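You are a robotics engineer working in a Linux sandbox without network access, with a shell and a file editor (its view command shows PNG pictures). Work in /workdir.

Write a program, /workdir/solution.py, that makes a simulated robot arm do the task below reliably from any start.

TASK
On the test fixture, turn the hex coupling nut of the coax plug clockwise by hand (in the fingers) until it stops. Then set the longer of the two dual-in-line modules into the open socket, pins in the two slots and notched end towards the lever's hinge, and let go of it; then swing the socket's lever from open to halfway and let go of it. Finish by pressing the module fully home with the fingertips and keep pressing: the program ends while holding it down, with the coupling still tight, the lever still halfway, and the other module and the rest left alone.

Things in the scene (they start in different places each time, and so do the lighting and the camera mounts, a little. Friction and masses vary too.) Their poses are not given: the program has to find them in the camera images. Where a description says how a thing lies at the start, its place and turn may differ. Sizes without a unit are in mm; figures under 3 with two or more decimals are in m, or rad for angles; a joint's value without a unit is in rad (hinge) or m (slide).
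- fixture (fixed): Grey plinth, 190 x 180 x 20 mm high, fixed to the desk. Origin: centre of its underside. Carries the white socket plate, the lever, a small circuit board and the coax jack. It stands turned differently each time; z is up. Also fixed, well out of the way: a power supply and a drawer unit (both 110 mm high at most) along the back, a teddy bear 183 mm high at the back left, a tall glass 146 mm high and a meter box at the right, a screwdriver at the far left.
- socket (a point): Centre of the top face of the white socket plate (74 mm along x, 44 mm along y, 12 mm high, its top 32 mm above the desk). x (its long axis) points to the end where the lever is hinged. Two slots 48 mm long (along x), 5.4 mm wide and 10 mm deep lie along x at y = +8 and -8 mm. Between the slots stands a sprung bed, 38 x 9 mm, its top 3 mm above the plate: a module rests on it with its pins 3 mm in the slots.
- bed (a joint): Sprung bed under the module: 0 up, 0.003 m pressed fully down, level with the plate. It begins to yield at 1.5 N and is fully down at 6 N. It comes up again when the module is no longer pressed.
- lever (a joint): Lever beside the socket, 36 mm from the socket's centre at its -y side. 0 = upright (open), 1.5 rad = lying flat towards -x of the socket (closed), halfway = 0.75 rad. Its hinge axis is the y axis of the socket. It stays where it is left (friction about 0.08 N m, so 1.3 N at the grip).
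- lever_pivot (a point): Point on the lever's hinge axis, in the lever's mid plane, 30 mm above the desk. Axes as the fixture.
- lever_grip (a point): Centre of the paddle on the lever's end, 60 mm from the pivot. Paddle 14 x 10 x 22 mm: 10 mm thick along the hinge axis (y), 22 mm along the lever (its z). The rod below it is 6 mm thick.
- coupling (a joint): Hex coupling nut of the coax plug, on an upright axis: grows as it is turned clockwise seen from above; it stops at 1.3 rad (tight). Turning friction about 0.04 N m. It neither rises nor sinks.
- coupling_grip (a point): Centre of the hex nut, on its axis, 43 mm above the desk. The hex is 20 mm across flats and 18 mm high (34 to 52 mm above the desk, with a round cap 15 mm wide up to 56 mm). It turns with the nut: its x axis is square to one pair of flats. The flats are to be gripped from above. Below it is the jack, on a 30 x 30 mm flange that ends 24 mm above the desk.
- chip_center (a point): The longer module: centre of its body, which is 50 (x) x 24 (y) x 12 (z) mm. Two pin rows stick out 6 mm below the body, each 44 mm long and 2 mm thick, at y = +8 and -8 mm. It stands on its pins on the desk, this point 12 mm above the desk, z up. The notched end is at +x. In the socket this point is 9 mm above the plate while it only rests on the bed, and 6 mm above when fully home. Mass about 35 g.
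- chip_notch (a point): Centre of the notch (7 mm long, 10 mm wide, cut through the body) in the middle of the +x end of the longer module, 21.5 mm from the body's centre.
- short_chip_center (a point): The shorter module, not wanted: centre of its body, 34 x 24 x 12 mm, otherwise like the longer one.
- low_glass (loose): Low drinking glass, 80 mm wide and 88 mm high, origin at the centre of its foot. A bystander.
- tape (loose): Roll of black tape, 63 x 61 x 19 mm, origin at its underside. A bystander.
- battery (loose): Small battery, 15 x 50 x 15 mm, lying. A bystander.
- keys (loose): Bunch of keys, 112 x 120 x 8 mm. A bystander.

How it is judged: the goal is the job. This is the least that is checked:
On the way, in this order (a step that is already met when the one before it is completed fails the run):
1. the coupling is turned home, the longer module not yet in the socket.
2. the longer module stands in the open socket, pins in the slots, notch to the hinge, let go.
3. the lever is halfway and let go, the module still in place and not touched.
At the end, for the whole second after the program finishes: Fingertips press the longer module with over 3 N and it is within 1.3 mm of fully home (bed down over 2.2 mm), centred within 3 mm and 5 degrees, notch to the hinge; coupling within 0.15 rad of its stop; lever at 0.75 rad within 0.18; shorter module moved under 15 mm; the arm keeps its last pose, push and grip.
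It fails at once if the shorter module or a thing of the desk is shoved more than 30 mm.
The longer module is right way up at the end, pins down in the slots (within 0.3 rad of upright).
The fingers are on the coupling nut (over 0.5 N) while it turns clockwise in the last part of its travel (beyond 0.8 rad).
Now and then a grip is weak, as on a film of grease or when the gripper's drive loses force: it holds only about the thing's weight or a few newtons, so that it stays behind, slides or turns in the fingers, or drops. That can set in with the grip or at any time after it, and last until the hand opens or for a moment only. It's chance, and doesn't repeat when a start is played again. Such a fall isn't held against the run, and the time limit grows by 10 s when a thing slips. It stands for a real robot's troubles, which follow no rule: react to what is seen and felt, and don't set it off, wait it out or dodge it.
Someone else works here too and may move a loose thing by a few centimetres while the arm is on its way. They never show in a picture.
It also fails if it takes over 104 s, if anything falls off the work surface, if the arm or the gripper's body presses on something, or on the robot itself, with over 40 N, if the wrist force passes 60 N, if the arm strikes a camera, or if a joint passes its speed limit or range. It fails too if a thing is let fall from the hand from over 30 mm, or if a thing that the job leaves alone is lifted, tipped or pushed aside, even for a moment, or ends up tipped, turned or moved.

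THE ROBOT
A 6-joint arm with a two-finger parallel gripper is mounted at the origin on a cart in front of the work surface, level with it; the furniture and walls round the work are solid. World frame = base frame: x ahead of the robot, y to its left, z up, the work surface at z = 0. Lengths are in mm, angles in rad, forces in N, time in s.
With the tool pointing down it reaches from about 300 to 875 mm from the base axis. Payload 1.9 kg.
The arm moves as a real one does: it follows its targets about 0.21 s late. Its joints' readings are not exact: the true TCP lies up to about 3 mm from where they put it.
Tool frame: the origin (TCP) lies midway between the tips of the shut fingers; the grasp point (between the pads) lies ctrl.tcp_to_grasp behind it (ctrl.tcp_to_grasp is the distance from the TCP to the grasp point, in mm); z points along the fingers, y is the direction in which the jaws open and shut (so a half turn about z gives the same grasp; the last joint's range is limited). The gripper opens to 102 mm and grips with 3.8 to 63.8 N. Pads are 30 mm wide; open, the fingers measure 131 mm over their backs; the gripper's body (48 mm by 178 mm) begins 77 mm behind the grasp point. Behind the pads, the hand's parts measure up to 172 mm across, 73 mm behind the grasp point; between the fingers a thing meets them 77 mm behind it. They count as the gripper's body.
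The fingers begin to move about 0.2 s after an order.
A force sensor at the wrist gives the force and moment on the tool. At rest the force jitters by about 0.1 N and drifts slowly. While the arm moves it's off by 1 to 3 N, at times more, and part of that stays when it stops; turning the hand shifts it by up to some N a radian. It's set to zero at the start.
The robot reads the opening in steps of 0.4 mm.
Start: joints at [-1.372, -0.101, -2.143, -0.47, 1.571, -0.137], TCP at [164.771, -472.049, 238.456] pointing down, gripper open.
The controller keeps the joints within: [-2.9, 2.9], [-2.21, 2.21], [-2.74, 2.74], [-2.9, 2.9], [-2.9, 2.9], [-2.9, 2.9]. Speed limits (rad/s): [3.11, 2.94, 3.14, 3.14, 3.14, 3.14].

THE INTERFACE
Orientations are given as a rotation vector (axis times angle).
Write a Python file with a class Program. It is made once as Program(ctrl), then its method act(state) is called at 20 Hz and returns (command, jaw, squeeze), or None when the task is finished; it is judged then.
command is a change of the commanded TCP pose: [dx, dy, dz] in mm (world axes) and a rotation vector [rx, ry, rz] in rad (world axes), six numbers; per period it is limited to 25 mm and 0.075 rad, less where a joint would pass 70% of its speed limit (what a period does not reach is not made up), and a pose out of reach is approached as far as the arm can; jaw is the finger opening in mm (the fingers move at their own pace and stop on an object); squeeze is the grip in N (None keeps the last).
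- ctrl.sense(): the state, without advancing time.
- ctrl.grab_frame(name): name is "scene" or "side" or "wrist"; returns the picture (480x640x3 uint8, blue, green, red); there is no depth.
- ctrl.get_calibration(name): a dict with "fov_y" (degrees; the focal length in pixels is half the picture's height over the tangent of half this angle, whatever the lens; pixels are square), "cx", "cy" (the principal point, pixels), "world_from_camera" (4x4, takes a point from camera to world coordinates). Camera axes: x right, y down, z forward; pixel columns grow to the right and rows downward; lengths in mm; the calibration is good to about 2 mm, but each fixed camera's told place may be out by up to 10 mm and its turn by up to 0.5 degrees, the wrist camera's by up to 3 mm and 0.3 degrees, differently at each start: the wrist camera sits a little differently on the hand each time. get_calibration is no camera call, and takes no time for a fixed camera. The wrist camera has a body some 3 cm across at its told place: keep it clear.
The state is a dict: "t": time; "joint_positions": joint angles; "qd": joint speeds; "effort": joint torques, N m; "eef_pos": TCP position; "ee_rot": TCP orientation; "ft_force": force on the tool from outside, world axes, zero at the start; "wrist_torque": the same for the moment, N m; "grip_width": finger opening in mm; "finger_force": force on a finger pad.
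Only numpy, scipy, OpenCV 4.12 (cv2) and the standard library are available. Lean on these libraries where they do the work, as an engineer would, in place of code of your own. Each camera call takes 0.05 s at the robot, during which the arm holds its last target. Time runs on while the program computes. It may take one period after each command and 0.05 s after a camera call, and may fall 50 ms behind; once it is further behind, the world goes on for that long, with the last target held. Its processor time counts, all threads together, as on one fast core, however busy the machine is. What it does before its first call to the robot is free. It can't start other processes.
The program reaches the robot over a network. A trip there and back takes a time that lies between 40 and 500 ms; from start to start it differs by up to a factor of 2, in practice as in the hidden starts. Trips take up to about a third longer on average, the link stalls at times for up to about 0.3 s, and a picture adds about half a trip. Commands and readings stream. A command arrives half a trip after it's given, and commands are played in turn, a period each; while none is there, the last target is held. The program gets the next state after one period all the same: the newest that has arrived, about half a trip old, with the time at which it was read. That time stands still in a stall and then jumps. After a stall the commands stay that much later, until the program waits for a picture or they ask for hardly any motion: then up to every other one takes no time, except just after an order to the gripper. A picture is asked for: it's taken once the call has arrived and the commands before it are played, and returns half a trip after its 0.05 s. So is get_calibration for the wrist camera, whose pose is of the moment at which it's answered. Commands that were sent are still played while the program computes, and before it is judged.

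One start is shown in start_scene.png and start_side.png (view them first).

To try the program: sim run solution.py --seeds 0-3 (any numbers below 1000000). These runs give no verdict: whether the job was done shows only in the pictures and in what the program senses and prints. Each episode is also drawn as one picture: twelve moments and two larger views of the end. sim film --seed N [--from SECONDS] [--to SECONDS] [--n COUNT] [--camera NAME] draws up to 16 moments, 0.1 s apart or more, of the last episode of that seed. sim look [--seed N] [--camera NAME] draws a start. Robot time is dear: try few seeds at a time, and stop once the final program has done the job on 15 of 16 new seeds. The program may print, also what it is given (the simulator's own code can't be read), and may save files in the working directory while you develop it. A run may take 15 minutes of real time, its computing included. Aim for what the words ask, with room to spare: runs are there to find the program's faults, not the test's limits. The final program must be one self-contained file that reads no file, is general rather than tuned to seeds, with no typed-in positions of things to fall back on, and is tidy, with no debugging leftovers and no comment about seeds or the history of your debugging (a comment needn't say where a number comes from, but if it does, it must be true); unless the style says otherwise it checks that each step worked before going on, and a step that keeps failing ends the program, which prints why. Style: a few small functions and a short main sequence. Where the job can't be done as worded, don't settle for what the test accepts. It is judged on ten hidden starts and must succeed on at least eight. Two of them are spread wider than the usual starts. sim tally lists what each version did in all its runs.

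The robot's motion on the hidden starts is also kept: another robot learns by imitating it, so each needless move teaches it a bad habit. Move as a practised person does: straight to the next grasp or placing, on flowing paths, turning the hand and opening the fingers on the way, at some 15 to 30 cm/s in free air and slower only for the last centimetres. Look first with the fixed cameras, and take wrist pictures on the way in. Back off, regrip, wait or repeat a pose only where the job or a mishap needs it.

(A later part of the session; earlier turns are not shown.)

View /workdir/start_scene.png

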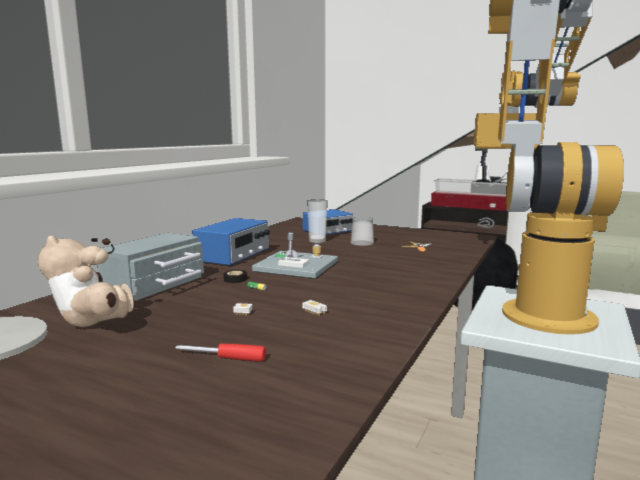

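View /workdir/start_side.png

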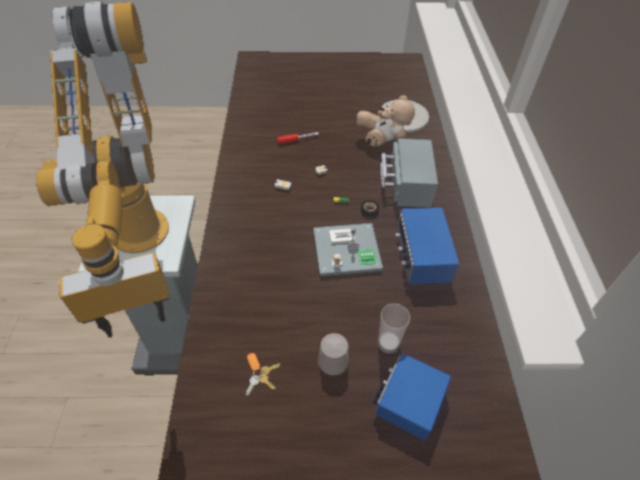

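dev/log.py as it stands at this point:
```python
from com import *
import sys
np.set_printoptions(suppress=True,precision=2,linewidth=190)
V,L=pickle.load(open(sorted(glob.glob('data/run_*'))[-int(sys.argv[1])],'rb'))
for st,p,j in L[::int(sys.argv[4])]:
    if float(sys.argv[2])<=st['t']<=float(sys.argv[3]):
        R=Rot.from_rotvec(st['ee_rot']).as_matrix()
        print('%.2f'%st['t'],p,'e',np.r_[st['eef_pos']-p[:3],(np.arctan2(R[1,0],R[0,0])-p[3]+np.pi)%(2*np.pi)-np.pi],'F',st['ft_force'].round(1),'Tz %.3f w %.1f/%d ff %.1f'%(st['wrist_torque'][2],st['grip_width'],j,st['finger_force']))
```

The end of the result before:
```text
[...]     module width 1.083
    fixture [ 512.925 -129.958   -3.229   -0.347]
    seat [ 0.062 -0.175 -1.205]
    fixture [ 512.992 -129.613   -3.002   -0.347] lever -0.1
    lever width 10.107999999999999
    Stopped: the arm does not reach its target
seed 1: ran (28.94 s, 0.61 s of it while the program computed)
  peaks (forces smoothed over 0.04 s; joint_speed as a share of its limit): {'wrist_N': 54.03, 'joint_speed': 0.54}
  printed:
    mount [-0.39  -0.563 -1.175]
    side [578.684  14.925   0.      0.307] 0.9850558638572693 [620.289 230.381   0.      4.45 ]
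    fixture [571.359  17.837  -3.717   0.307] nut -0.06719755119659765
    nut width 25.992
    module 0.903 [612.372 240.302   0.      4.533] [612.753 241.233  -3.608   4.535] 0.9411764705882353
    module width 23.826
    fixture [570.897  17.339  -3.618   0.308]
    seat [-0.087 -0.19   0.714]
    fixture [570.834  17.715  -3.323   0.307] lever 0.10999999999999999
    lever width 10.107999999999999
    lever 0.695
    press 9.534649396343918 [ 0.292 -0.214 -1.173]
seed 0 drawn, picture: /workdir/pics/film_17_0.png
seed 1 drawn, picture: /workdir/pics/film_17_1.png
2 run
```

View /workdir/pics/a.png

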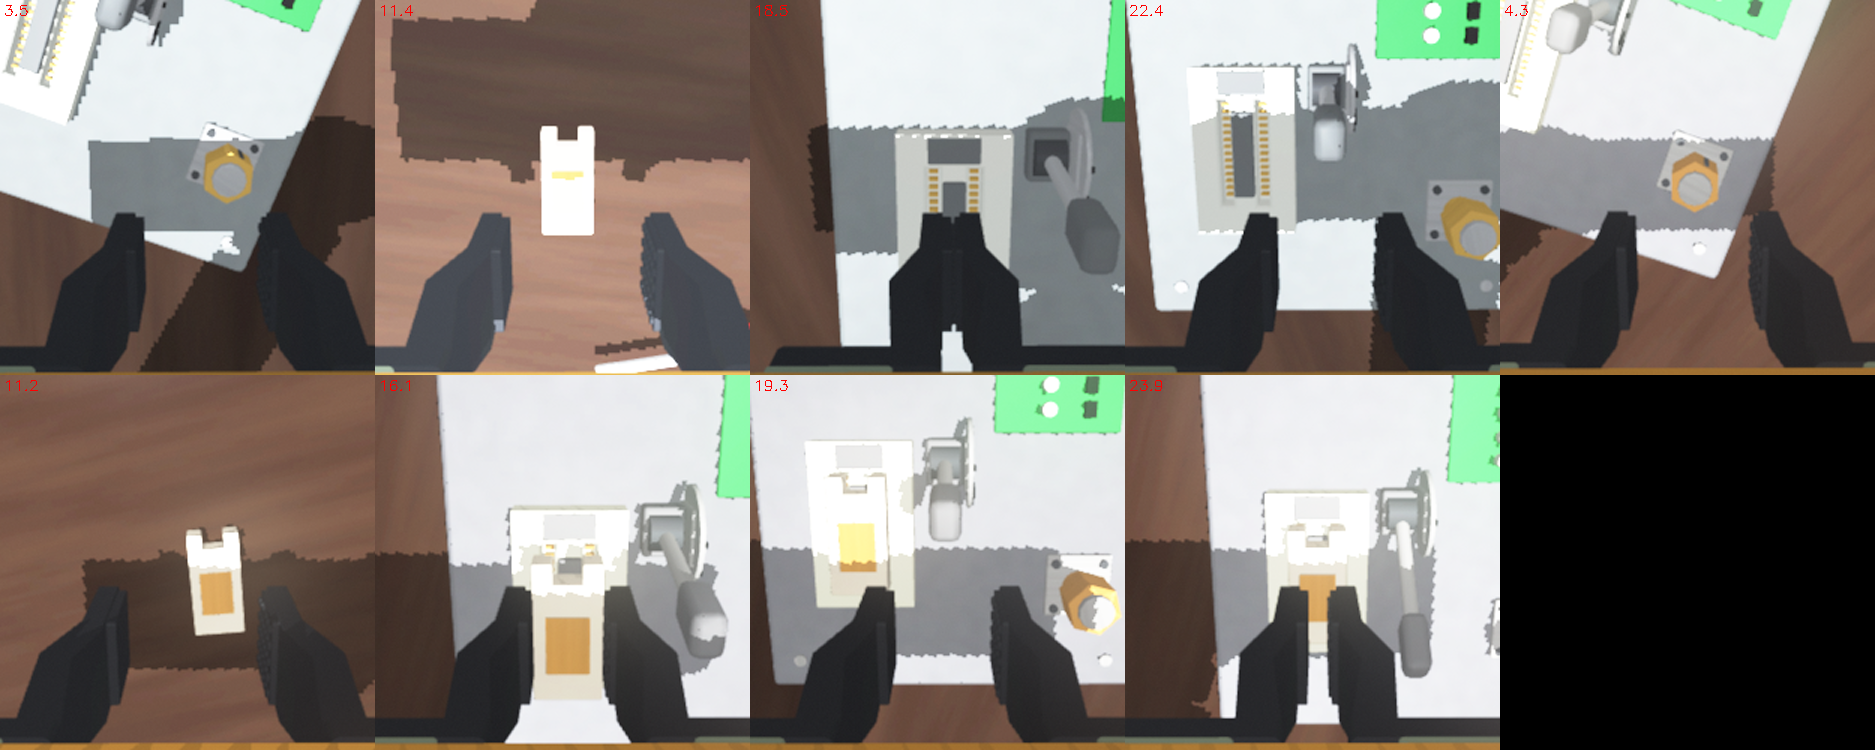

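```bash
cd /workdir; python3 dev/log.py 1 4.5 9.2 1;echo; python3 dev/log.py 1 11.5 30 3; echo; python3 dev/log.py 2 4.5 8 2;  python3 dev/log.py 2 22 28 4
```

```text
4.64 [544.8  -53.13  90.45   0.67] e [ 0.1  -0.79  3.51 -0.02] F [0.1 1.2 0.1] Tz 0.013 w 40.1/40 ff 0.0
4.69 [544.82 -52.7   87.52   0.69] e [ 0.06 -1.16  6.29 -0.04] F [-0.   1.1 -0.1] Tz 0.011 w 40.1/40 ff 0.0
4.74 [544.85 -52.16  83.72   0.72] e [ 0.01 -1.65  9.97 -0.06] F [ 0.1  1.3 -0. ] Tz 0.025 w 40.1/40 ff 0.0
4.78 [544.89 -51.56  79.22   0.75] e [-0.02 -2.23 14.41 -0.09] F [-0.1  1.4  0.2] Tz 0.027 w 40.1/40 ff 0.0
4.84 [544.92 -50.94  74.19   0.77] e [ 0.07 -2.81 19.28 -0.11] F [0.  1.4 0.1] Tz 0.022 w 40.1/40 ff 0.0
4.89 [544.96 -50.32  68.8    0.8 ] e [ 0.32 -3.38 24.32 -0.14] F [0.  1.3 0.1] Tz 0.020 w 40.1/40 ff 0.0
4.94 [544.99 -49.75  63.24   0.83] e [ 0.72 -3.84 29.04 -0.15] F [-0.1  1.2  0.6] Tz 0.025 w 40.1/40 ff 0.0
4.98 [545.02 -49.26  57.66   0.85] e [ 1.1  -4.18 33.33 -0.16] F [-0.5  0.5  1.4] Tz 0.014 w 40.1/40 ff 0.0
5.03 [545.04 -48.86  52.26   0.87] e [ 1.29 -4.24 36.19 -0.17] F [-0.4  0.9  1. ] Tz 0.025 w 40.1/40 ff 0.0
5.08 [545.06 -48.56  47.19   0.88] e [ 1.24 -4.06 37.74 -0.16] F [-0.7  2.   0.3] Tz 0.017 w 40.1/40 ff 0.0
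5.14 [545.07 -48.36  42.66   0.89] e [ 1.16 -3.62 37.36 -0.14] F [0.3 0.8 0.8] Tz 0.011 w 40.1/40 ff 0.0
5.18 [545.07 -48.25  38.82   0.89] e [ 1.11 -3.26 37.29 -0.13] F [0.1 1.3 1.2] Tz 0.013 w 40.1/40 ff 0.0
5.23 [545.08 -48.2   35.86   0.9 ] e [ 1.07 -2.75 35.22 -0.11] F [ 0.4  2.7 -0.4] Tz 0.015 w 40.1/40 ff 0.0
5.28 [545.08 -48.19  33.96   0.9 ] e [ 0.96 -2.22 31.87 -0.08] F [-0.6  0.7 -0.6] Tz 0.017 w 40.1/40 ff 0.0
5.34 [545.08 -48.19  33.28   0.9 ] e [ 0.8  -1.66 26.47 -0.06] F [-0.8  0.7 -0.1] Tz 0.021 w 40.1/40 ff 0.0
5.39 [545.08 -48.19  33.28   0.9 ] e [ 0.72 -1.26 21.45 -0.05] F [-1.   1.2 -1.2] Tz 0.020 w 40.1/40 ff 0.0
5.44 [545.08 -48.19  33.28   0.9 ] e [ 0.59 -0.93 16.68 -0.03] F [ 0.3  1.5 -0.5] Tz 0.020 w 40.1/40 ff 0.0
5.48 [545.08 -48.19  33.28   0.9 ] e [ 0.41 -0.7  12.96 -0.02] F [-0.2  1.7 -0. ] Tz 0.021 w 40.1/40 ff 0.0
5.53 [545.08 -48.19  33.28   0.9 ] e [ 0.13 -0.48  9.   -0.02] F [0.3 1.4 0.3] Tz 0.014 w 40.1/40 ff 0.0
5.58 [545.08 -48.19  33.28   0.9 ] e [-0.13 -0.33  5.82 -0.01] F [ 0.3  1.8 -0.5] Tz 0.025 w 40.1/40 ff 0.0
5.63 [545.08 -48.19  33.28   0.9 ] e [-0.27 -0.24  3.62 -0.01] F [ 0.1  2.1 -0.3] Tz 0.023 w 40.1/40 ff 0.0
5.69 [545.08 -48.19  33.28   0.9 ] e [-0.19 -0.22  2.25 -0.  ] F [-0.4  1.3 -0.5] Tz 0.016 w 40.1/40 ff 0.0
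5.74 [545.08 -48.19  33.28   0.9 ] e [ 0.02 -0.24  1.8  -0.  ] F [-0.3  1.7 -0.1] Tz 0.010 w 40.1/0 ff 0.0
5.79 [545.08 -48.19  33.28   0.9 ] e [ 0.24 -0.27  1.67 -0.  ] F [-0.2  1.4 -0.1] Tz 0.012 w 40.1/0 ff 0.0
5.84 [545.08 -48.19  33.28   0.9 ] e [ 0.4  -0.28  1.63 -0.  ] F [0.  1.3 0.2] Tz 0.029 w 40.1/0 ff 0.0
5.89 [545.08 -48.19  33.28   0.9 ] e [ 0.48 -0.29  1.56 -0.  ] F [-0.4  1.4 -0. ] Tz 0.021 w 40.1/0 ff 0.0
5.93 [545.08 -48.19  33.28   0.9 ] e [ 0.5  -0.28  1.46 -0.  ] F [-0.2  1.4  0. ] Tz 0.030 w 40.1/0 ff 0.0
5.99 [545.08 -48.19  33.28   0.9 ] e [ 0.46 -0.29  1.26 -0.  ] F [-0.7  1.3  0.1] Tz 0.021 w 40.1/0 ff 0.0
6.04 [545.08 -48.19  33.28   0.9 ] e [ 0.41 -0.27  1.09 -0.  ] F [-0.2  1.2  0.2] Tz 0.011 w 40.1/0 ff 0.0
6.09 [545.08 -48.19  33.28   0.9 ] e [ 0.35 -0.26  0.93 -0.  ] F [-0.2  1.6  0.1] Tz 0.009 w 36.5/0 ff 0.0
6.13 [545.08 -48.19  33.28   0.9 ] e [ 1.36 -1.43  1.72 -0.  ] F [ 44.1 -14.5 -36.8] Tz -0.025 w 29.2/0 ff 20.5
6.18 [545.08 -48.19  33.28   0.9 ] e [ 2.1  -2.1   1.88 -0.  ] F [ 37.7 -14.1 -32.9] Tz -0.071 w 27.4/0 ff 19.8
6.24 [545.08 -48.19  33.28   0.9 ] e [ 2.53 -2.43  1.87 -0.  ] F [ 38.3 -15.  -31.2] Tz -0.085 w 26.4/0 ff 20.0
6.29 [545.08 -48.19  33.28   0.9 ] e [ 2.65 -2.53  1.86 -0.  ] F [ 38.3 -14.6 -31.1] Tz -0.082 w 26.0/0 ff 20.0
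6.34 [545.08 -48.19  33.28   0.89] e [ 2.66 -2.54  1.87  0.  ] F [ 38.3 -14.4 -31.4] Tz -0.083 w 26.0/0 ff 20.0
6.39 [545.08 -48.19  33.28   0.88] e [ 2.66 -2.54  1.86  0.02] F [ 38.3 -14.5 -31.3] Tz -0.081 w 26.0/0 ff 20.0
6.44 [545.08 -48.19  33.28   0.86] e [ 2.66 -2.54  1.87  0.03] F [ 38.4 -14.5 -31.4] Tz -0.072 w 26.0/0 ff 20.0
6.49 [545.08 -48.19  33.28   0.84] e [ 2.66 -2.54  1.87  0.06] F [ 38.2 -14.5 -31.5] Tz -0.082 w 26.0/0 ff 20.0
6.54 [545.08 -48.19  33.28   0.8 ] e [ 2.66 -2.54  1.86  0.09] F [ 38.2 -14.5 -31.4] Tz -0.073 w 26.0/0 ff 20.0
6.58 [545.08 -48.19  33.28   0.77] e [ 2.67 -2.54  1.86  0.13] F [ 38.3 -14.5 -31.3] Tz -0.076 w 26.0/0 ff 20.0
6.64 [545.08 -48.19  33.28   0.72] e [ 2.68 -2.5   1.87  0.17] F [ 39.3 -13.5 -31.7] Tz -0.058 w 26.0/0 ff 20.0
6.68 [545.08 -48.19  33.28   0.68] e [ 2.7  -2.42  1.87  0.21] F [ 39.5 -13.3 -32. ] Tz -0.040 w 26.0/0 ff 20.0
6.73 [545.08 -48.19  33.28   0.62] e [ 2.73 -2.36  1.88  0.25] F [ 40.1 -13.5 -32.1] Tz -0.033 w 25.6/0 ff 19.9
6.79 [545.08 -48.19  33.28   0.57] e [ 2.74 -2.38  1.88  0.28] F [ 39.7 -13.6 -33.3] Tz -0.037 w 25.6/0 ff 19.9
6.84 [545.08 -48.19  33.28   0.51] e [ 2.73 -2.41  1.88  0.32] F [ 39.5 -14.2 -33.6] Tz -0.043 w 25.3/0 ff 19.9
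6.89 [545.08 -48.19  33.28   0.45] e [ 2.69 -2.6   1.89  0.35] F [ 39.1 -16.7 -32.6] Tz -0.054 w 24.9/0 ff 19.9
6.94 [545.08 -48.19  33.28   0.39] e [ 2.61 -2.99  1.88  0.37] F [ 37.1 -17.6 -31.3] Tz -0.059 w 24.5/0 ff 20.0
6.99 [545.08 -48.19  33.28   0.33] e [ 2.49 -3.6   1.88  0.4 ] F [ 35.6 -20.9 -30.9] Tz -0.084 w 23.5/0 ff 20.0
7.04 [545.08 -48.19  33.28   0.26] e [ 2.34 -4.35  1.87  0.41] F [ 33.3 -22.5 -29.6] Tz -0.116 w 22.4/0 ff 20.3
7.09 [545.08 -48.19  33.28   0.2 ] e [ 2.29 -4.18  1.81  0.43] F [ 26.  -17.3 -24.9] Tz -0.087 w 22.0/0 ff 20.0
7.14 [545.08 -48.19  33.28   0.14] e [ 2.18 -3.97  1.73  0.44] F [ 22.2 -14.5 -18.5] Tz -0.076 w 22.0/0 ff 20.0
7.18 [545.08 -48.19  33.28   0.08] e [ 2.1  -3.77  1.67  0.46] F [ 17.2 -13.1 -14.5] Tz -0.057 w 22.0/0 ff 20.0
7.24 [545.08 -48.19  33.28   0.02] e [ 1.99 -3.46  1.58  0.45] F [ 12.5 -11.6  -7.7] Tz -0.027 w 22.0/0 ff 20.0
7.29 [545.08 -48.19  33.28  -0.04] e [ 1.88 -3.18  1.55  0.45] F [  9.6 -10.2  -4.3] Tz -0.017 w 22.0/0 ff 20.0
7.34 [545.08 -48.19  33.28  -0.1 ] e [ 1.77 -2.88  1.53  0.44] F [ 6.6 -7.2 -2.2] Tz 0.017 w 22.0/0 ff 20.0
7.39 [545.08 -48.19  33.28  -0.15] e [ 1.69 -2.56  1.51  0.43] F [ 5.6 -6.4 -0.9] Tz 0.009 w 22.0/0 ff 20.0
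7.43 [545.08 -48.19  33.28  -0.19] e [ 1.63 -2.28  1.49  0.43] F [ 4.9 -4.3  1.2] Tz 0.030 w 22.0/0 ff 20.0
7.49 [545.08 -48.19  33.28  -0.24] e [ 1.57 -1.89  1.47  0.4 ] F [ 3.3 -3.5  3.2] Tz 0.040 w 22.0/0 ff 20.0
7.54 [545.08 -48.19  33.28  -0.28] e [ 1.53 -1.57  1.45  0.38] F [ 1.1 -1.9  3.9] Tz 0.055 w 22.0/0 ff 20.0
7.59 [545.08 -48.19  33.28  -0.31] e [ 1.52 -1.24  1.45  0.36] F [ 0.8 -0.8  3.8] Tz 0.060 w 22.0/0 ff 20.0
7.64 [545.08 -48.19  33.28  -0.33] e [ 1.51 -0.92  1.44  0.33] F [0.  0.3 5. ] Tz 0.065 w 22.0/0 ff 20.0
7.69 [545.08 -48.19  33.28  -0.35] e [ 1.53 -0.62  1.43  0.29] F [0.5 0.4 5.1] Tz 0.202 w 22.0/0 ff 20.0
7.73 [545.08 -48.19  33.28  -0.37] e [ 1.52 -0.42  1.41  0.26] F [-0.8  1.8  6.3] Tz 0.403 w 22.0/0 ff 20.0
7.78 [545.08 -48.19  33.28  -0.37] e [ 1.4  -0.14  1.33  0.22] F [-0.6  2.2  7.3] Tz 0.421 w 21.7/0 ff 20.0
7.83 [545.08 -48.19  33.28  -0.38] e [1.26 0.15 1.22 0.18] F [-5.3  5.5  9.8] Tz 0.377 w 21.7/0 ff 20.0
7.89 [545.08 -48.19  33.28  -0.38] e [1.17 0.44 1.13 0.14] F [-4.1  5.9  7.9] Tz 0.374 w 21.3/0 ff 20.0
7.94 [545.08 -48.19  33.28  -0.38] e [1.13 0.66 1.09 0.11] F [-1.6  5.4  8. ] Tz 0.361 w 21.3/0 ff 20.0
7.99 [545.08 -48.19  33.28  -0.38] e [1.1  0.85 1.04 0.08] F [-2.2  6.7  7.5] Tz 0.335 w 20.9/0 ff 20.0
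8.04 [545.08 -48.19  33.28  -0.38] e [1.06 1.   1.   0.06] F [-1.4  6.7  6.1] Tz 0.357 w 20.9/0 ff 20.0
8.08 [545.08 -48.19  33.28  -0.38] e [1.   1.13 0.95 0.04] F [-5.7  7.9  9.6] Tz 0.351 w 20.6/0 ff 20.0
8.14 [545.08 -48.19  33.28  -0.38] e [1.   1.23 0.93 0.03] F [-3.9  7.8  8.1] Tz 0.342 w 20.6/0 ff 20.0
8.18 [545.08 -48.19  33.28  -0.38] e [0.96 1.3  0.91 0.02] F [-5.1  8.2  9.3] Tz 0.358 w 20.6/40 ff 20.0
8.24 [545.08 -48.19  33.28  -0.38] e [0.98 1.33 0.91 0.02] F [-1.2  7.7  6.5] Tz 0.351 w 20.6/40 ff 20.0
8.29 [545.08 -48.19  33.28  -0.38] e [0.97 1.37 0.9  0.01] F [-3.1  8.1  7.8] Tz 0.320 w 20.6/40 ff 20.0
8.32 [545.08 -48.19  33.28  -0.38] e [0.96 1.39 0.89 0.01] F [-3.6  8.2  7.7] Tz 0.328 w 20.6/40 ff 20.0
8.38 [545.08 -48.19  33.28  -0.38] e [0.96 1.41 0.89 0.01] F [-4.1  8.1  8.3] Tz 0.333 w 20.6/40 ff 20.0
8.44 [545.08 -48.19  33.28  -0.38] e [0.96 1.42 0.89 0.01] F [-4.2  8.2  8. ] Tz 0.355 w 20.6/40 ff 20.0
8.49 [545.08 -48.19  33.28  -0.38] e [0.97 1.42 0.89 0.  ] F [-2.6  7.9  6.8] Tz 0.319 w 20.6/40 ff 20.0
8.54 [545.08 -48.19  33.28  -0.38] e [0.71 0.85 0.74 0.  ] F [-0.1 -0.2 -0.8] Tz 0.001 w 23.8/40 ff 0.0
8.59 [545.08 -48.19  33.28  -0.38] e [0.5  0.53 0.63 0.  ] F [ 0.3  1.  -0.1] Tz 0.009 w 33.2/40 ff 0.0
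8.64 [545.08 -48.19  33.28  -0.38] e [0.4  0.53 0.54 0.  ] F [0.2 0.7 0.1] Tz 0.011 w 37.5/40 ff 0.0
8.69 [545.08 -48.18  33.97  -0.38] e [ 0.31  0.48 -0.23  0.  ] F [ 0.3  0.5 -0.1] Tz 0.013 w 39.3/46 ff 0.0
8.74 [545.09 -48.15  35.97  -0.38] e [ 0.22  0.34 -2.29  0.  ] F [ 0.4  0.5 -0. ] Tz 0.011 w 39.7/46 ff 0.0
8.79 [545.11 -48.07  39.23  -0.38] e [ 0.13  0.12 -5.6   0.  ] F [0.5 0.7 0. ] Tz 0.001 w 40.1/46 ff 0.0
8.84 [545.17 -47.85  43.68  -0.38] e [  0.01  -0.23 -10.09   0.  ] F [0.4 0.5 0.2] Tz 0.011 w 40.1/46 ff 0.0
8.88 [545.29 -47.39  49.24  -0.38] e [ -0.16  -0.79 -15.68   0.  ] F [0.2 0.5 0.1] Tz 0.008 w 40.1/46 ff 0.0
8.94 [545.52 -46.55  55.82  -0.39] e [ -0.55  -1.67 -22.32   0.01] F [ 0.1  0.6 -0.1] Tz 0.014 w 40.1/46 ff 0.0
8.97 [545.89 -45.17  63.31  -0.4 ] e [ -1.05  -3.05 -29.69   0.02] F [ 0.   0.5 -0.3] Tz 0.018 w 40.1/46 ff 0.0
9.04 [546.47 -43.04  71.57  -0.41] e [ -1.86  -5.16 -36.81   0.03] F [ 0.5  0.4 -0.7] Tz 0.003 w 42.6/46 ff 0.0
9.09 [547.3  -39.97  80.43  -0.42] e [ -2.84  -8.19 -43.74   0.04] F [ 0.1  0.4 -1. ] Tz 0.014 w 44.8/46 ff 0.0
9.14 [548.45 -35.68  89.61  -0.44] e [ -4.01 -12.47 -49.83   0.06] F [ 0.2  1.  -0.2] Tz 0.007 w 45.5/46 ff 0.0
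9.18 [549.99 -30.01  98.83  -0.47] e [ -5.46 -18.14 -55.58   0.09] F [ 0.5  0.8 -0.2] Tz 0.013 w 45.8/46 ff 0.0

11.59 [619.85 231.01  71.43  -1.83] e [ 0.56 -0.86  3.27 -0.  ] F [-0.5 -0.3  0.1] Tz -0.007 w 45.8/46 ff 0.0
11.75 [617.98 233.7   59.95  -1.81] e [ 2.4  -3.49 14.55 -0.03] F [-0.2 -0.2  0.2] Tz -0.007 w 45.8/46 ff 0.0
11.89 [615.6  237.14  43.13  -1.78] e [ 5.18 -6.31 30.29 -0.05] F [-0.5  0.1  0.9] Tz -0.004 w 45.8/46 ff 0.0
12.05 [613.69 239.88  25.34  -1.76] e [ 6.02 -6.9  39.52 -0.05] F [ 0.6 -0.3  0.3] Tz -0.003 w 45.8/46 ff 0.0
12.19 [612.85 241.1   11.17  -1.75] e [ 4.03 -5.43 39.03 -0.04] F [-1.2  0.6  1.1] Tz -0.001 w 45.8/46 ff 0.0
12.35 [612.75 241.23   5.39  -1.75] e [ 1.75 -2.7  27.27 -0.02] F [ 0.5 -0.2 -0.5] Tz -0.007 w 45.8/46 ff 0.0
12.49 [612.75 241.23   5.39  -1.75] e [ 0.11 -1.2  12.79 -0.01] F [-1.1 -0.1  0.7] Tz 0.003 w 45.8/46 ff 0.0
12.65 [612.75 241.23   5.39  -1.75] e [-1.09 -0.8   2.67 -0.  ] F [-0.3  0.   0.3] Tz -0.015 w 45.8/46 ff 0.0
12.80 [612.75 241.23   5.39  -1.75] e [-0.05 -0.36  1.45 -0.  ] F [-0.3 -0.1  0.2] Tz -0.003 w 45.8/0 ff 0.0
12.94 [612.75 241.23   5.39  -1.75] e [ 0.36 -0.17  1.4  -0.  ] F [-0.1 -0.   0.2] Tz -0.002 w 45.8/0 ff 0.0
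13.10 [612.75 241.23   5.39  -1.75] e [ 0.19 -0.16  0.83 -0.  ] F [-0.4 -0.1  0.2] Tz -0.000 w 42.6/0 ff 0.0
13.24 [612.75 241.23   5.39  -1.75] e [ 0.17 -0.14  0.63 -0.  ] F [-0.6 -0.4  1. ] Tz -0.012 w 23.8/0 ff 10.0
13.39 [612.7  241.08  10.51  -1.75] e [ 0.27  0.03 -4.49 -0.  ] F [-0.8 -0.3  1.5] Tz -0.007 w 23.8/0 ff 10.0
13.54 [611.93 238.77  24.77  -1.72] e [  1.06   2.35 -18.75  -0.03] F [-0.9 -0.3  1.8] Tz -0.011 w 23.8/0 ff 10.0
13.70 [609.04 230.13  42.6   -1.63] e [  3.65  10.9  -34.35  -0.12] F [-0.4 -0.3 -1.5] Tz -0.008 w 23.8/0 ff 10.0
13.85 [604.99 218.05  54.36  -1.5 ] e [  6.75  22.18 -35.06  -0.23] F [ 0.4  0.5 -2.1] Tz -0.009 w 23.8/0 ff 10.0
13.99 [600.2  203.72  62.32  -1.34] e [ 10.46  31.27 -26.97  -0.32] F [ 0.5  0.2 -0.1] Tz 0.002 w 23.8/0 ff 10.0
14.15 [594.83 187.69  67.56  -1.16] e [ 12.78  36.64 -17.13  -0.38] F [1.3 0.1 0.5] Tz -0.009 w 23.8/0 ff 10.0
14.29 [589.08 170.48  70.7   -0.98] e [ 14.43  41.47 -11.01  -0.44] F [-0.1  0.7  0.8] Tz -0.003 w 23.8/0 ff 10.0
14.45 [583.11 152.65  72.16  -0.78] e [14.96 43.31 -5.54 -0.46] F [-1.2  1.9 -0.7] Tz 0.001 w 23.8/0 ff 10.0
14.59 [577.11 134.73  72.47  -0.59] e [15.24 45.47 -2.3  -0.48] F [-0.2  0.5 -1.1] Tz -0.001 w 23.8/0 ff 10.0
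14.75 [571.27 117.26  72.17  -0.4 ] e [15.   44.51  0.51 -0.48] F [ 1.1  0.3 -1. ] Tz 0.009 w 23.8/0 ff 10.0
14.89 [565.75 100.78  71.15  -0.22] e [14.9  44.15  2.39 -0.47] F [ 1.4 -0.6  0.6] Tz 0.010 w 23.8/0 ff 10.0
15.04 [560.74  85.82  69.25  -0.05] e [14.03 41.46  4.36 -0.44] F [0.6 0.2 0.1] Tz 0.017 w 23.8/0 ff 10.0
15.19 [556.43  72.93  66.3    0.09] e [12.73 37.41  6.69 -0.4 ] F [-0.4  0.  -1.8] Tz 0.014 w 23.8/0 ff 10.0
15.34 [552.99  62.64  62.09   0.2 ] e [10.96 32.    9.47 -0.34] F [ 0.3 -0.1 -1.3] Tz 0.015 w 23.8/0 ff 10.0
15.50 [550.6   55.5   56.08   0.28] e [ 8.5  24.52 12.92 -0.26] F [ 0.7  1.2 -0.4] Tz 0.016 w 23.8/0 ff 10.0
15.65 [549.75  52.97  48.87   0.31] e [ 5.71 15.6  16.96 -0.17] F [-0.5  1.2 -0.5] Tz 0.027 w 23.8/0 ff 10.0
15.80 [549.74  52.95  48.28   0.31] e [ 3.24  7.06 12.91 -0.07] F [ 0.4  1.  -1.1] Tz 0.017 w 23.8/0 ff 10.0
15.95 [549.74  52.95  48.28   0.31] e [ 1.26  2.36  6.04 -0.02] F [ 0.4  0.6 -0.1] Tz 0.024 w 23.8/0 ff 10.0
16.09 [549.73  52.93  48.11   0.31] e [ 0.42  0.91  2.42 -0.01] F [-0.3  0.7 -0.6] Tz 0.016 w 23.8/0 ff 10.0
16.47 [549.54  52.73  46.24   0.31] e [ 0.4   0.22  2.76 -0.  ] F [ 0.3  1.2 -0.3] Tz 0.026 w 23.8/0 ff 10.0
16.62 [549.31  52.5   44.     0.31] e [ 0.58  0.33  4.66 -0.  ] F [ 0.2  1.2 -0. ] Tz 0.012 w 23.8/0 ff 10.0
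16.77 [549.25  52.43  42.38   0.31] e [ 0.5   0.22  4.93 -0.  ] F [ 0.3  1.1 -0.1] Tz 0.024 w 23.8/0 ff 10.0
16.93 [549.25  52.43  39.38   0.31] e [ 0.09 -0.03  5.69 -0.  ] F [ 0.5  1.1 -0.1] Tz 0.014 w 23.8/0 ff 10.0
17.07 [549.25  52.43  37.06   0.31] e [ 0.12 -0.16  6.36 -0.  ] F [ 0.2  1.  -0.4] Tz 0.023 w 23.8/0 ff 10.0
17.22 [549.25  52.43  35.88   0.31] e [ 0.08 -0.18  5.14 -0.  ] F [ 0.2  1.3 -0.5] Tz 0.015 w 23.8/0 ff 10.0
17.38 [549.25  52.43  35.27   0.31] e [-0.15 -0.18  2.92 -0.  ] F [ 0.1  0.8 -0.7] Tz 0.026 w 23.8/0 ff 10.0
17.52 [549.25  52.43  34.82   0.31] e [-0.17 -0.18  1.91  0.  ] F [ 0.5  1.2 -0.3] Tz 0.021 w 23.8/0 ff 10.0
17.68 [549.25  52.43  34.37   0.31] e [-0.14 -0.19  1.53  0.  ] F [ 0.   1.1 -0.2] Tz 0.029 w 23.8/0 ff 10.0
17.82 [549.25  52.43  33.92   0.31] e [-0.14 -0.19  1.45  0.  ] F [ 0.3  1.3 -0.2] Tz 0.025 w 23.8/0 ff 10.0
17.98 [549.25  52.43  33.77   0.31] e [-0.08 -0.19  1.19  0.  ] F [-0.3  1.2  1.6] Tz 0.014 w 23.8/34 ff 10.0
18.12 [549.25  52.43  33.77   0.31] e [-0.08 -0.19  0.74  0.  ] F [-0.1  1.1  2.2] Tz 0.027 w 23.8/34 ff 10.0
18.27 [549.25  52.43  33.77   0.31] e [-0.12 -0.19  0.38  0.  ] F [ 0.3  1.1 -0. ] Tz 0.015 w 26.0/34 ff 0.0
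18.43 [549.17  52.12  39.72   0.31] e [-0.12  1.2  -5.74  0.  ] F [-6.1 11.   5.8] Tz 0.106 w 33.6/34 ff 5.0
18.57 [547.08  43.59  61.24   0.31] e [  1.97   9.88 -27.26   0.  ] F [-6.2 10.9  6.1] Tz 0.093 w 33.9/34 ff 4.9
18.73 [542.    22.92  76.33   0.31] e [  5.73  30.03 -40.44   0.  ] F [-1.2  3.5 -3.3] Tz 0.039 w 33.9/34 ff 1.6
18.88 [539.19  11.46  80.38   0.31] e [  8.82  35.03 -28.25   0.  ] F [0.1 1.6 1.1] Tz 0.030 w 33.9/34 ff 0.0
19.02 [539.19  11.46  80.38   0.31] e [ 6.98 19.78 -9.79  0.  ] F [0.1 1.5 0.9] Tz 0.019 w 33.9/34 ff 0.0
19.18 [539.19  11.46  80.38   0.31] e [ 3.15  5.58 -1.71 -0.  ] F [-0.8 -0.   0.3] Tz 0.020 w 33.9/34 ff 0.0
19.55 [541.85  12.33  80.19   0.31] e [-2.73 -0.36 -0.25  0.  ] F [ 0.4  1.2 -0.2] Tz 0.007 w 33.9/26 ff 0.0
19.70 [552.98  15.97  79.37   0.31] e [-13.8   -4.31   1.02   0.  ] F [0.2 0.9 0.2] Tz 0.022 w 33.9/26 ff 0.0
19.85 [567.19  20.61  78.33   0.31] e [-26.59  -9.07   2.3    0.  ] F [-0.3  0.9 -0.2] Tz 0.018 w 31.0/26 ff 0.0
20.00 [578.32  24.25  77.51   0.31] e [-29.08 -10.65   3.04  -0.  ] F [-0.4  0.9  0.2] Tz 0.022 w 26.4/26 ff 0.0
20.14 [580.99  25.12  77.31   0.31] e [-20.38  -7.25   1.72   0.  ] F [-0.2  1.3  0.6] Tz 0.024 w 26.0/26 ff 0.0
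20.30 [580.99  25.12  77.31   0.31] e [-8.33 -2.85  0.42  0.  ] F [ 0.2  1.1 -0.5] Tz 0.020 w 26.0/26 ff 0.0
20.45 [580.99  25.12  77.31   0.31] e [-2.58 -0.84  0.01  0.  ] F [ 0.8  1.5 -0.7] Tz 0.022 w 26.0/26 ff 0.0
20.59 [580.99  25.12  77.31   0.31] e [-0.79 -0.46  0.48  0.  ] F [0.2 0.7 0.1] Tz 0.016 w 26.0/0 ff 0.0
20.74 [580.99  25.12  77.31   0.31] e [-0.18 -0.38  0.63 -0.  ] F [0.1 1.  0.2] Tz 0.017 w 26.0/0 ff 0.0
20.90 [580.99  25.12  77.31   0.31] e [-0.05 -0.29  0.46 -0.  ] F [0.1 0.6 0.1] Tz 0.026 w 11.9/0 ff 0.0
21.05 [580.7   25.03  77.27   0.31] e [ 0.27 -0.13  0.5  -0.  ] F [-1.9  0.8  2.3] Tz 0.013 w 10.1/0 ff 8.0
21.20 [576.86  23.82  76.58   0.31] e [ 4.15  1.08  1.18 -0.  ] F [-2.6  1.1  3.2] Tz 0.018 w 10.1/0 ff 8.0
21.35 [570.02  21.65  74.82   0.31] e [11.    3.25  2.94 -0.  ] F [-2.   1.1  3.7] Tz 0.014 w 10.1/0 ff 8.0
21.49 [562.14  19.16  71.51   0.31] e [17.3   5.42  6.02  0.  ] F [ 3.8 -1.6  1.6] Tz -0.019 w 10.1/0 ff 8.0
21.64 [555.05  16.92  67.18   0.31] e [18.54  5.74  8.99  0.  ] F [ 4.1 -0.6  2.1] Tz -0.002 w 10.1/0 ff 8.0
21.79 [550.15  15.36  63.23   0.31] e [16.09  4.91 10.34  0.  ] F [3.4 0.  2.8] Tz -0.006 w 10.1/0 ff 8.0
21.94 [548.27  14.77  61.58   0.31] e [10.72  3.15  8.18 -0.  ] F [ 2.3 -0.2  3.4] Tz -0.010 w 10.1/0 ff 8.0
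22.10 [548.27  14.77  61.58   0.31] e [ 4.56  1.21  4.12 -0.  ] F [ 5.2  0.1 -0.4] Tz -0.022 w 10.1/0 ff 8.0
22.25 [548.27  14.77  61.58   0.31] e [ 1.52  0.21  1.7  -0.  ] F [ 3.4 -0.4  2.3] Tz -0.008 w 10.1/0 ff 8.0
22.40 [548.27  14.77  61.58   0.31] e [ 0.6  -0.08  0.87 -0.  ] F [ 2.9 -0.5  2.2] Tz -0.025 w 10.1/24 ff 8.0
22.55 [548.27  14.77  61.58   0.31] e [ 0.33 -0.15  0.63 -0.  ] F [ 3.2 -0.9  2.2] Tz -0.043 w 10.1/24 ff 8.0
22.69 [548.27  14.77  61.58   0.31] e [-0.43  0.1  -0.06  0.  ] F [0.4 0.6 0.3] Tz 0.035 w 19.5/24 ff 0.0
22.84 [548.28  14.89  68.53   0.31] e [-0.76  0.01 -7.36  0.  ] F [0.4 1.3 0.3] Tz 0.024 w 23.8/24 ff 0.0
22.99 [548.32  16.73  85.8    0.31] e [ -0.82  -1.82 -24.63   0.  ] F [0.7 1.2 0.2] Tz 0.016 w 23.8/24 ff 0.0
23.13 [548.59  27.3  105.01   0.31] e [ -1.9  -12.39 -41.35   0.  ] F [-0.2  1.1 -1.4] Tz 0.020 w 23.8/24 ff 0.0
23.30 [549.1   47.48 100.04   0.31] e [ -1.2  -32.11 -21.08  -0.  ] F [0.5 1.3 0.6] Tz 0.018 w 23.8/24 ff 0.0
23.45 [549.22  52.54  83.62   0.31] e [  0.43 -30.24  13.96  -0.  ] F [-0.4  0.8  1. ] Tz 0.021 w 23.8/24 ff 0.0
23.60 [549.23  52.83  76.68   0.31] e [  1.4  -14.37  25.75  -0.  ] F [0.1 1.  1.5] Tz 0.014 w 23.8/24 ff 0.0
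23.74 [549.23  52.83  76.68   0.31] e [ 0.41 -4.11 13.79  0.  ] F [0.1 0.8 0.1] Tz 0.015 w 23.8/0 ff 0.0
23.90 [549.23  52.83  76.68   0.31] e [-1.17 -1.27  1.84  0.  ] F [-0.   1.1  0. ] Tz 0.011 w 23.8/0 ff 0.0
24.27 [549.23  52.83  71.93   0.31] e [ 0.3  -0.44  5.74 -0.  ] F [0.3 1.  0.4] Tz 0.022 w 0.4/0 ff 0.0
24.42 [549.23  52.83  61.91   0.31] e [ 0.24 -0.29 15.34 -0.  ] F [0.2 1.2 0.1] Tz 0.018 w 0.4/0 ff 0.0
24.57 [549.23  52.83  52.94   0.31] e [ 0.55 -0.21 21.51 -0.  ] F [0.1 0.9 0.1] Tz 0.012 w 0.4/0 ff 0.0
24.73 [549.23  52.83  49.68   0.31] e [ 0.19 -0.18 16.5  -0.  ] F [0.9 1.7 0.2] Tz 0.022 w 0.4/0 ff 0.0
24.88 [549.23  52.83  46.97   0.31] e [-0.46 -0.16  9.65 -0.  ] F [0.1 1.  0. ] Tz 0.022 w 0.4/0 ff 0.0
25.02 [549.23  52.83  45.48   0.31] e [-0.33 -0.19  6.06 -0.  ] F [0.7 1.1 0.1] Tz 0.020 w 0.4/0 ff 0.0
25.17 [549.23  52.83  44.72   0.31] e [ 0.13 -0.2   4.44 -0.  ] F [0.4 1.1 0.4] Tz 0.017 w 0.4/0 ff 0.0
25.32 [549.23  52.83  44.26   0.31] e [ 0.16 -0.21  2.79 -0.  ] F [0.5 1.2 0.4] Tz 0.019 w 0.4/0 ff 0.0
25.48 [549.23  52.83  43.81   0.31] e [ 0.06 -0.2   1.88 -0.  ] F [0.4 1.2 0.2] Tz 0.024 w 0.4/0 ff 0.0
25.62 [549.23  52.83  43.39   0.31] e [ 0.16 -0.21  1.76 -0.  ] F [-0.3  1.   1.7] Tz 0.017 w 0.4/0 ff 0.8
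25.77 [549.23  52.83  43.02   0.31] e [ 0.16 -0.21  1.61 -0.  ] F [-0.6  1.2  2.6] Tz 0.023 w 0.4/0 ff 1.2
25.93 [549.23  52.83  42.73   0.31] e [ 0.15 -0.21  1.41 -0.  ] F [-0.2  1.3  3.3] Tz 0.021 w 0.4/0 ff 1.6
26.07 [549.23  52.83  42.48   0.31] e [ 0.15 -0.21  1.27 -0.  ] F [-0.2  1.1  3.9] Tz 0.014 w 0.4/0 ff 1.8
26.22 [549.23  52.83  42.27   0.31] e [ 0.14 -0.21  1.13 -0.  ] F [-0.2  1.1  4.3] Tz 0.024 w 0.4/0 ff 2.1
26.38 [549.23  52.83  42.1    0.31] e [ 0.14 -0.21  1.   -0.  ] F [-0.1  1.1  4.6] Tz 0.017 w 0.4/0 ff 2.3
26.52 [549.23  52.83  41.96   0.31] e [ 0.13 -0.21  0.89 -0.  ] F [-0.1  1.1  5.1] Tz 0.012 w 0.4/0 ff 2.5
26.67 [549.23  52.83  41.84   0.31] e [ 0.13 -0.21  0.83 -0.  ] F [-0.   1.   5.5] Tz 0.022 w 0.4/0 ff 2.6
26.82 [549.23  52.83  41.75   0.31] e [ 0.15 -0.21  0.79 -0.  ] F [-0.7  0.9  6.3] Tz 0.014 w 0.4/0 ff 3.1
26.98 [549.23  52.83  41.73   0.31] e [ 0.19 -0.21  0.78 -0.  ] F [-2.7  1.   8.7] Tz 0.011 w 0.4/0 ff 4.3
27.12 [549.23  52.83  41.73   0.31] e [ 0.25 -0.21  0.77 -0.  ] F [-2.7  1.   9.3] Tz 0.013 w 0.4/0 ff 4.5
27.27 [549.23  52.83  41.73   0.31] e [ 0.28 -0.21  0.77 -0.  ] F [-3.1  1.   9.9] Tz 0.022 w 0.4/0 ff 4.9
27.43 [549.23  52.83  41.73   0.31] e [ 0.29 -0.22  0.77 -0.  ] F [-3.   0.9  9.8] Tz 0.020 w 0.4/0 ff 4.8

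4.50 [ 451.98 -166.1    33.86    0.23] e [-2.6   3.35 30.89 -0.07] F [-1.2 -0.5 -0.5] Tz 0.013 w 40.1/40 ff 0.0
4.59 [ 451.98 -166.1    33.17    0.23] e [-1.57  2.33 22.09 -0.04] F [-0.7 -0.8 -0.9] Tz 0.018 w 40.1/40 ff 0.0
4.70 [ 451.98 -166.1    33.17    0.23] e [-1.06  1.67 11.64 -0.02] F [-1.6 -1.7  0.1] Tz 0.002 w 40.1/40 ff 0.0
4.79 [ 451.98 -166.1    33.17    0.23] e [-1.05  1.42  5.03 -0.01] F [-1.6 -1.  -0.7] Tz 0.010 w 40.1/40 ff 0.0
4.90 [ 451.98 -166.1    33.17    0.23] e [-0.67  0.84  1.72 -0.  ] F [-1.2 -0.9 -0.1] Tz 0.024 w 40.1/40 ff 0.0
5.00 [ 451.98 -166.1    33.17    0.23] e [ 0.06  0.18  1.48 -0.  ] F [-1.2 -0.9  0. ] Tz 0.017 w 40.1/0 ff 0.0
5.09 [ 451.98 -166.1    33.17    0.23] e [ 0.42 -0.17  1.55 -0.  ] F [-1.5 -0.6 -0.1] Tz 0.020 w 40.1/0 ff 0.0
5.19 [ 451.98 -166.1    33.17    0.23] e [ 0.41 -0.26  1.28 -0.  ] F [-1.5 -1.  -0.1] Tz 0.021 w 40.1/0 ff 0.0
5.30 [ 451.98 -166.1    33.17    0.23] e [ 0.26 -0.23  0.88  0.  ] F [-1.3 -0.8 -0.1] Tz 0.015 w 36.5/0 ff 0.0
5.39 [ 451.98 -166.1    33.17    0.23] e [ 0.16 -5.92  2.   -0.  ] F [ 16.7 -38.2 -35.3] Tz -0.101 w 22.4/0 ff 20.1
5.49 [ 451.98 -166.1    33.17    0.22] e [ 0.29 -6.17  1.79 -0.  ] F [ 10.2 -27.6 -17.2] Tz -0.079 w 22.0/0 ff 20.0
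5.59 [ 451.98 -166.1    33.17    0.19] e [ 0.29 -6.17  1.79  0.03] F [  9.9 -27.4 -17.4] Tz -0.093 w 22.0/0 ff 20.0
5.69 [ 451.98 -166.1    33.17    0.13] e [ 0.29 -6.17  1.79  0.09] F [ 10.  -27.5 -17.4] Tz -0.090 w 22.0/0 ff 20.0
5.80 [ 451.98 -166.1    33.17    0.04] e [ 0.3  -6.15  1.78  0.17] F [  9.7 -26.9 -16.9] Tz -0.077 w 22.0/0 ff 20.0
5.89 [ 451.98 -166.1    33.17   -0.06] e [ 0.31 -6.07  1.77  0.26] F [  7.4 -25.8 -14.9] Tz -0.072 w 22.0/0 ff 20.0
6.00 [ 451.98 -166.1    33.17   -0.18] e [ 0.32 -5.88  1.72  0.32] F [  4.  -21.2 -10.8] Tz -0.053 w 22.0/0 ff 20.0
6.09 [ 451.98 -166.1    33.17   -0.3 ] e [ 0.32 -5.6   1.66  0.39] F [  1.  -18.1  -6.3] Tz -0.048 w 22.0/0 ff 20.0
6.19 [ 451.98 -166.1    33.17   -0.43] e [ 0.34 -5.21  1.58  0.43] F [ -2.2 -15.1  -0.7] Tz -0.021 w 22.0/0 ff 20.0
6.29 [ 451.98 -166.1    33.17   -0.56] e [ 0.39 -4.73  1.54  0.46] F [ -4.6 -11.7   2.6] Tz -0.009 w 22.0/0 ff 20.0
6.39 [ 451.98 -166.1    33.17   -0.68] e [ 0.49 -4.17  1.51  0.47] F [-4.3 -7.9  3.5] Tz -0.005 w 22.0/0 ff 20.0
6.49 [ 451.98 -166.1    33.17   -0.79] e [ 0.66 -3.6   1.5   0.45] F [-5.2 -5.   3.8] Tz 0.025 w 22.0/0 ff 20.0
6.59 [ 451.98 -166.1    33.17   -0.88] e [ 0.89 -3.03  1.5   0.42] F [-3.4 -3.3  4.1] Tz 0.033 w 22.0/0 ff 20.0
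6.68 [ 451.98 -166.1    33.17   -0.96] e [ 1.15 -2.53  1.51  0.39] F [ 1.  -1.8  4.8] Tz 0.056 w 22.0/0 ff 20.0
6.78 [ 451.98 -166.1    33.17   -1.01] e [ 1.44 -2.04  1.54  0.32] F [ 3.6 -1.7  1.2] Tz 0.054 w 22.0/0 ff 20.0
6.89 [ 451.98 -166.1    33.17   -1.02] e [ 1.67 -1.49  1.54  0.22] F [-0.7  4.4  7.8] Tz 0.350 w 21.7/0 ff 20.0
6.99 [ 451.98 -166.1    33.17   -1.03] e [ 1.73 -0.86  1.43  0.15] F [-0.1  6.7  7. ] Tz 0.345 w 21.3/0 ff 20.0
7.09 [ 451.98 -166.1    33.17   -1.03] e [ 1.84 -0.39  1.37  0.09] F [1.2 7.9 4.8] Tz 0.300 w 20.9/0 ff 20.0
7.19 [ 451.98 -166.1    33.17   -1.03] e [ 1.9  -0.02  1.31  0.04] F [0.3 9.8 6.6] Tz 0.307 w 20.6/0 ff 20.0
7.29 [ 451.98 -166.1    33.17   -1.03] e [1.95 0.17 1.29 0.02] F [1.1 9.8 5.1] Tz 0.303 w 20.6/40 ff 20.0
7.39 [ 451.98 -166.1    33.17   -1.03] e [1.96 0.3  1.27 0.01] F [ 0.5 10.4  7.1] Tz 0.306 w 20.6/40 ff 20.0
7.49 [ 451.98 -166.1    33.17   -1.03] e [1.98 0.32 1.27 0.01] F [ 1.8 10.   5.6] Tz 0.299 w 20.6/40 ff 20.0
7.59 [ 451.98 -166.1    33.17   -1.03] e [1.99 0.33 1.27 0.  ] F [ 2.  10.   5.5] Tz 0.335 w 20.6/40 ff 20.0
7.70 [ 451.98 -166.1    33.17   -1.03] e [ 1.21 -0.99  1.21  0.  ] F [-0.2  0.3 -0. ] Tz -0.006 w 33.2/40 ff 0.0
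7.79 [ 451.99 -166.09   33.61   -1.03] e [ 0.86 -0.82  0.49  0.  ] F [-0.1  0.3 -0. ] Tz 0.002 w 39.0/46 ff 0.0
7.89 [ 452.01 -166.     37.06   -1.03] e [ 0.45 -0.65 -3.27  0.  ] F [0.  0.3 0.2] Tz 0.010 w 39.7/46 ff 0.0
7.99 [ 452.17 -165.41   43.71   -1.03] e [  0.07  -1.09 -10.11   0.  ] F [-0.4 -0.1 -0. ] Tz 0.002 w 40.1/46 ff 0.0
22.09 [ 484.2  -115.31   80.77   -0.35] e [ 23.06  17.24 -18.01   0.  ] F [-0.5 -0.6  1. ] Tz 0.021 w 33.9/34 ff 0.0
22.31 [ 484.2  -115.31   80.77   -0.35] e [ 7.08  2.95 -0.76 -0.  ] F [-0.9 -0.   0.7] Tz 0.001 w 33.9/34 ff 0.0
22.72 [ 486.78 -116.22   80.62   -0.35] e [-2.41  1.25 -0.22  0.  ] F [-0.9 -0.2  0.2] Tz 0.006 w 33.9/26 ff 0.0
22.93 [ 502.92 -121.95   79.69   -0.35] e [-18.65   6.67   1.14   0.  ] F [-0.9  0.2  0.3] Tz 0.005 w 33.9/26 ff 0.0
23.12 [ 523.6  -129.28   78.49   -0.35] e [-33.41  11.66   2.81  -0.  ] F [-1.7  0.3  0.8] Tz 0.010 w 26.7/26 ff 0.0
23.32 [ 536.71 -133.93   77.74   -0.35] e [-30.4   10.03   2.05  -0.  ] F [-1.2  0.3  0.1] Tz -0.001 w 26.0/26 ff 0.0
23.52 [ 537.38 -134.17   77.7    -0.35] e [-12.89   3.56   0.54  -0.  ] F [-0.5  0.7 -0.9] Tz -0.004 w 26.0/26 ff 0.0
23.73 [ 537.38 -134.17   77.7    -0.35] e [-2.88  0.56  0.01 -0.  ] F [-1.1 -0.2  0.3] Tz 0.013 w 26.0/26 ff 0.0
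23.93 [ 537.38 -134.17   77.7    -0.35] e [-0.52 -0.01  0.62 -0.  ] F [-0.9 -0.3 -0.1] Tz 0.011 w 26.0/0 ff 0.0
24.06 [ 537.38 -134.17   77.7    -0.35] e [-0.15 -0.11  0.6   0.  ] F [-1.1 -0.  -0.2] Tz 0.001 w 26.0/0 ff 0.0
24.32 [ 537.38 -134.17   77.7    -0.35] e [ 0.01 -0.08  0.44  0.  ] F [-2.4  0.6  1.8] Tz 0.008 w 10.1/0 ff 8.0
24.52 [ 535.33 -133.43   77.77   -0.35] e [ 2.12 -0.85  0.36  0.  ] F [-3.   0.8  2.7] Tz -0.008 w 10.1/0 ff 8.0
24.73 [ 527.55 -130.62   77.72   -0.35] e [ 9.93 -3.67  0.41  0.  ] F [-3.4  0.9  3.3] Tz 0.007 w 10.1/0 ff 8.0
24.93 [ 516.62 -126.67   75.69   -0.35] e [20.38 -7.44  2.43  0.  ] F [ 1.7 -0.9  0.1] Tz 0.001 w 10.1/0 ff 8.0
25.12 [ 505.69 -122.72   71.09   -0.35] e [24.62 -8.96  6.3   0.  ] F [ 1.7 -2.7 -4.5] Tz 0.005 w 10.1/0 ff 8.0
25.32 [ 497.48 -119.76   65.46   -0.35] e [22.88 -8.33 10.48  0.  ] F [ 3.  -4.8 -8.6] Tz 0.018 w 10.1/0 ff 8.0
25.52 [ 493.47 -118.31   62.06   -0.35] e [16.72 -6.18 11.    0.  ] F [ 5.2 -5.7 -8.2] Tz 0.012 w 10.1/0 ff 8.0
25.73 [ 493.28 -118.24   61.9    -0.35] e [ 8.27 -3.19  6.75  0.  ] F [ 4.7 -5.5 -6.1] Tz -0.004 w 10.1/0 ff 8.0
25.93 [ 493.28 -118.24   61.9    -0.35] e [ 2.87 -1.28  3.26 -0.  ] F [ 5.5 -5.8 -4.7] Tz -0.011 w 10.1/0 ff 8.0
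26.12 [ 493.28 -118.24   61.9    -0.35] e [ 1.36 -0.75  2.08 -0.  ] F [ 6.7 -6.  -5.3] Tz -0.024 w 10.1/0 ff 8.0
26.33 [ 493.28 -118.24   61.9    -0.35] e [ 1.19 -0.69  1.95 -0.  ] F [ 7.6 -6.3 -6.3] Tz -0.020 w 10.1/0 ff 8.0
26.52 [ 493.28 -118.24   61.9    -0.35] e [ 1.17 -0.68  1.93 -0.  ] F [ 7.6 -6.2 -6.4] Tz -0.023 w 10.1/0 ff 8.0
26.73 [ 493.28 -118.24   61.9    -0.35] e [ 1.17 -0.68  1.93 -0.  ] F [ 7.8 -6.3 -6.4] Tz -0.012 w 10.1/0 ff 8.0
26.92 [ 493.28 -118.24   61.9    -0.35] e [ 1.17 -0.68  1.93 -0.  ] F [ 7.8 -6.4 -6.5] Tz -0.016 w 10.1/0 ff 8.0
27.13 [ 493.28 -118.24   61.9    -0.35] e [ 1.17 -0.68  1.93 -0.  ] F [ 7.7 -6.4 -6.5] Tz -0.007 w 10.1/0 ff 8.0
27.32 [ 493.28 -118.24   61.9    -0.35] e [ 1.17 -0.68  1.93 -0.  ] F [ 7.9 -6.3 -6.3] Tz -0.024 w 10.1/0 ff 8.0
27.52 [ 493.28 -118.24   61.9    -0.35] e [ 1.17 -0.68  1.93 -0.  ] F [ 7.8 -6.3 -6.5] Tz -0.023 w 10.1/0 ff 8.0
27.73 [ 493.28 -118.24   61.9    -0.35] e [ 1.17 -0.68  1.93 -0.  ] F [ 7.7 -6.3 -6.5] Tz -0.023 w 10.1/0 ff 8.0
27.93 [ 493.28 -118.24   61.9    -0.35] e [ 1.17 -0.68  1.93 -0.  ] F [ 7.7 -6.5 -6.4] Tz -0.017 w 10.1/0 ff 8.0
```

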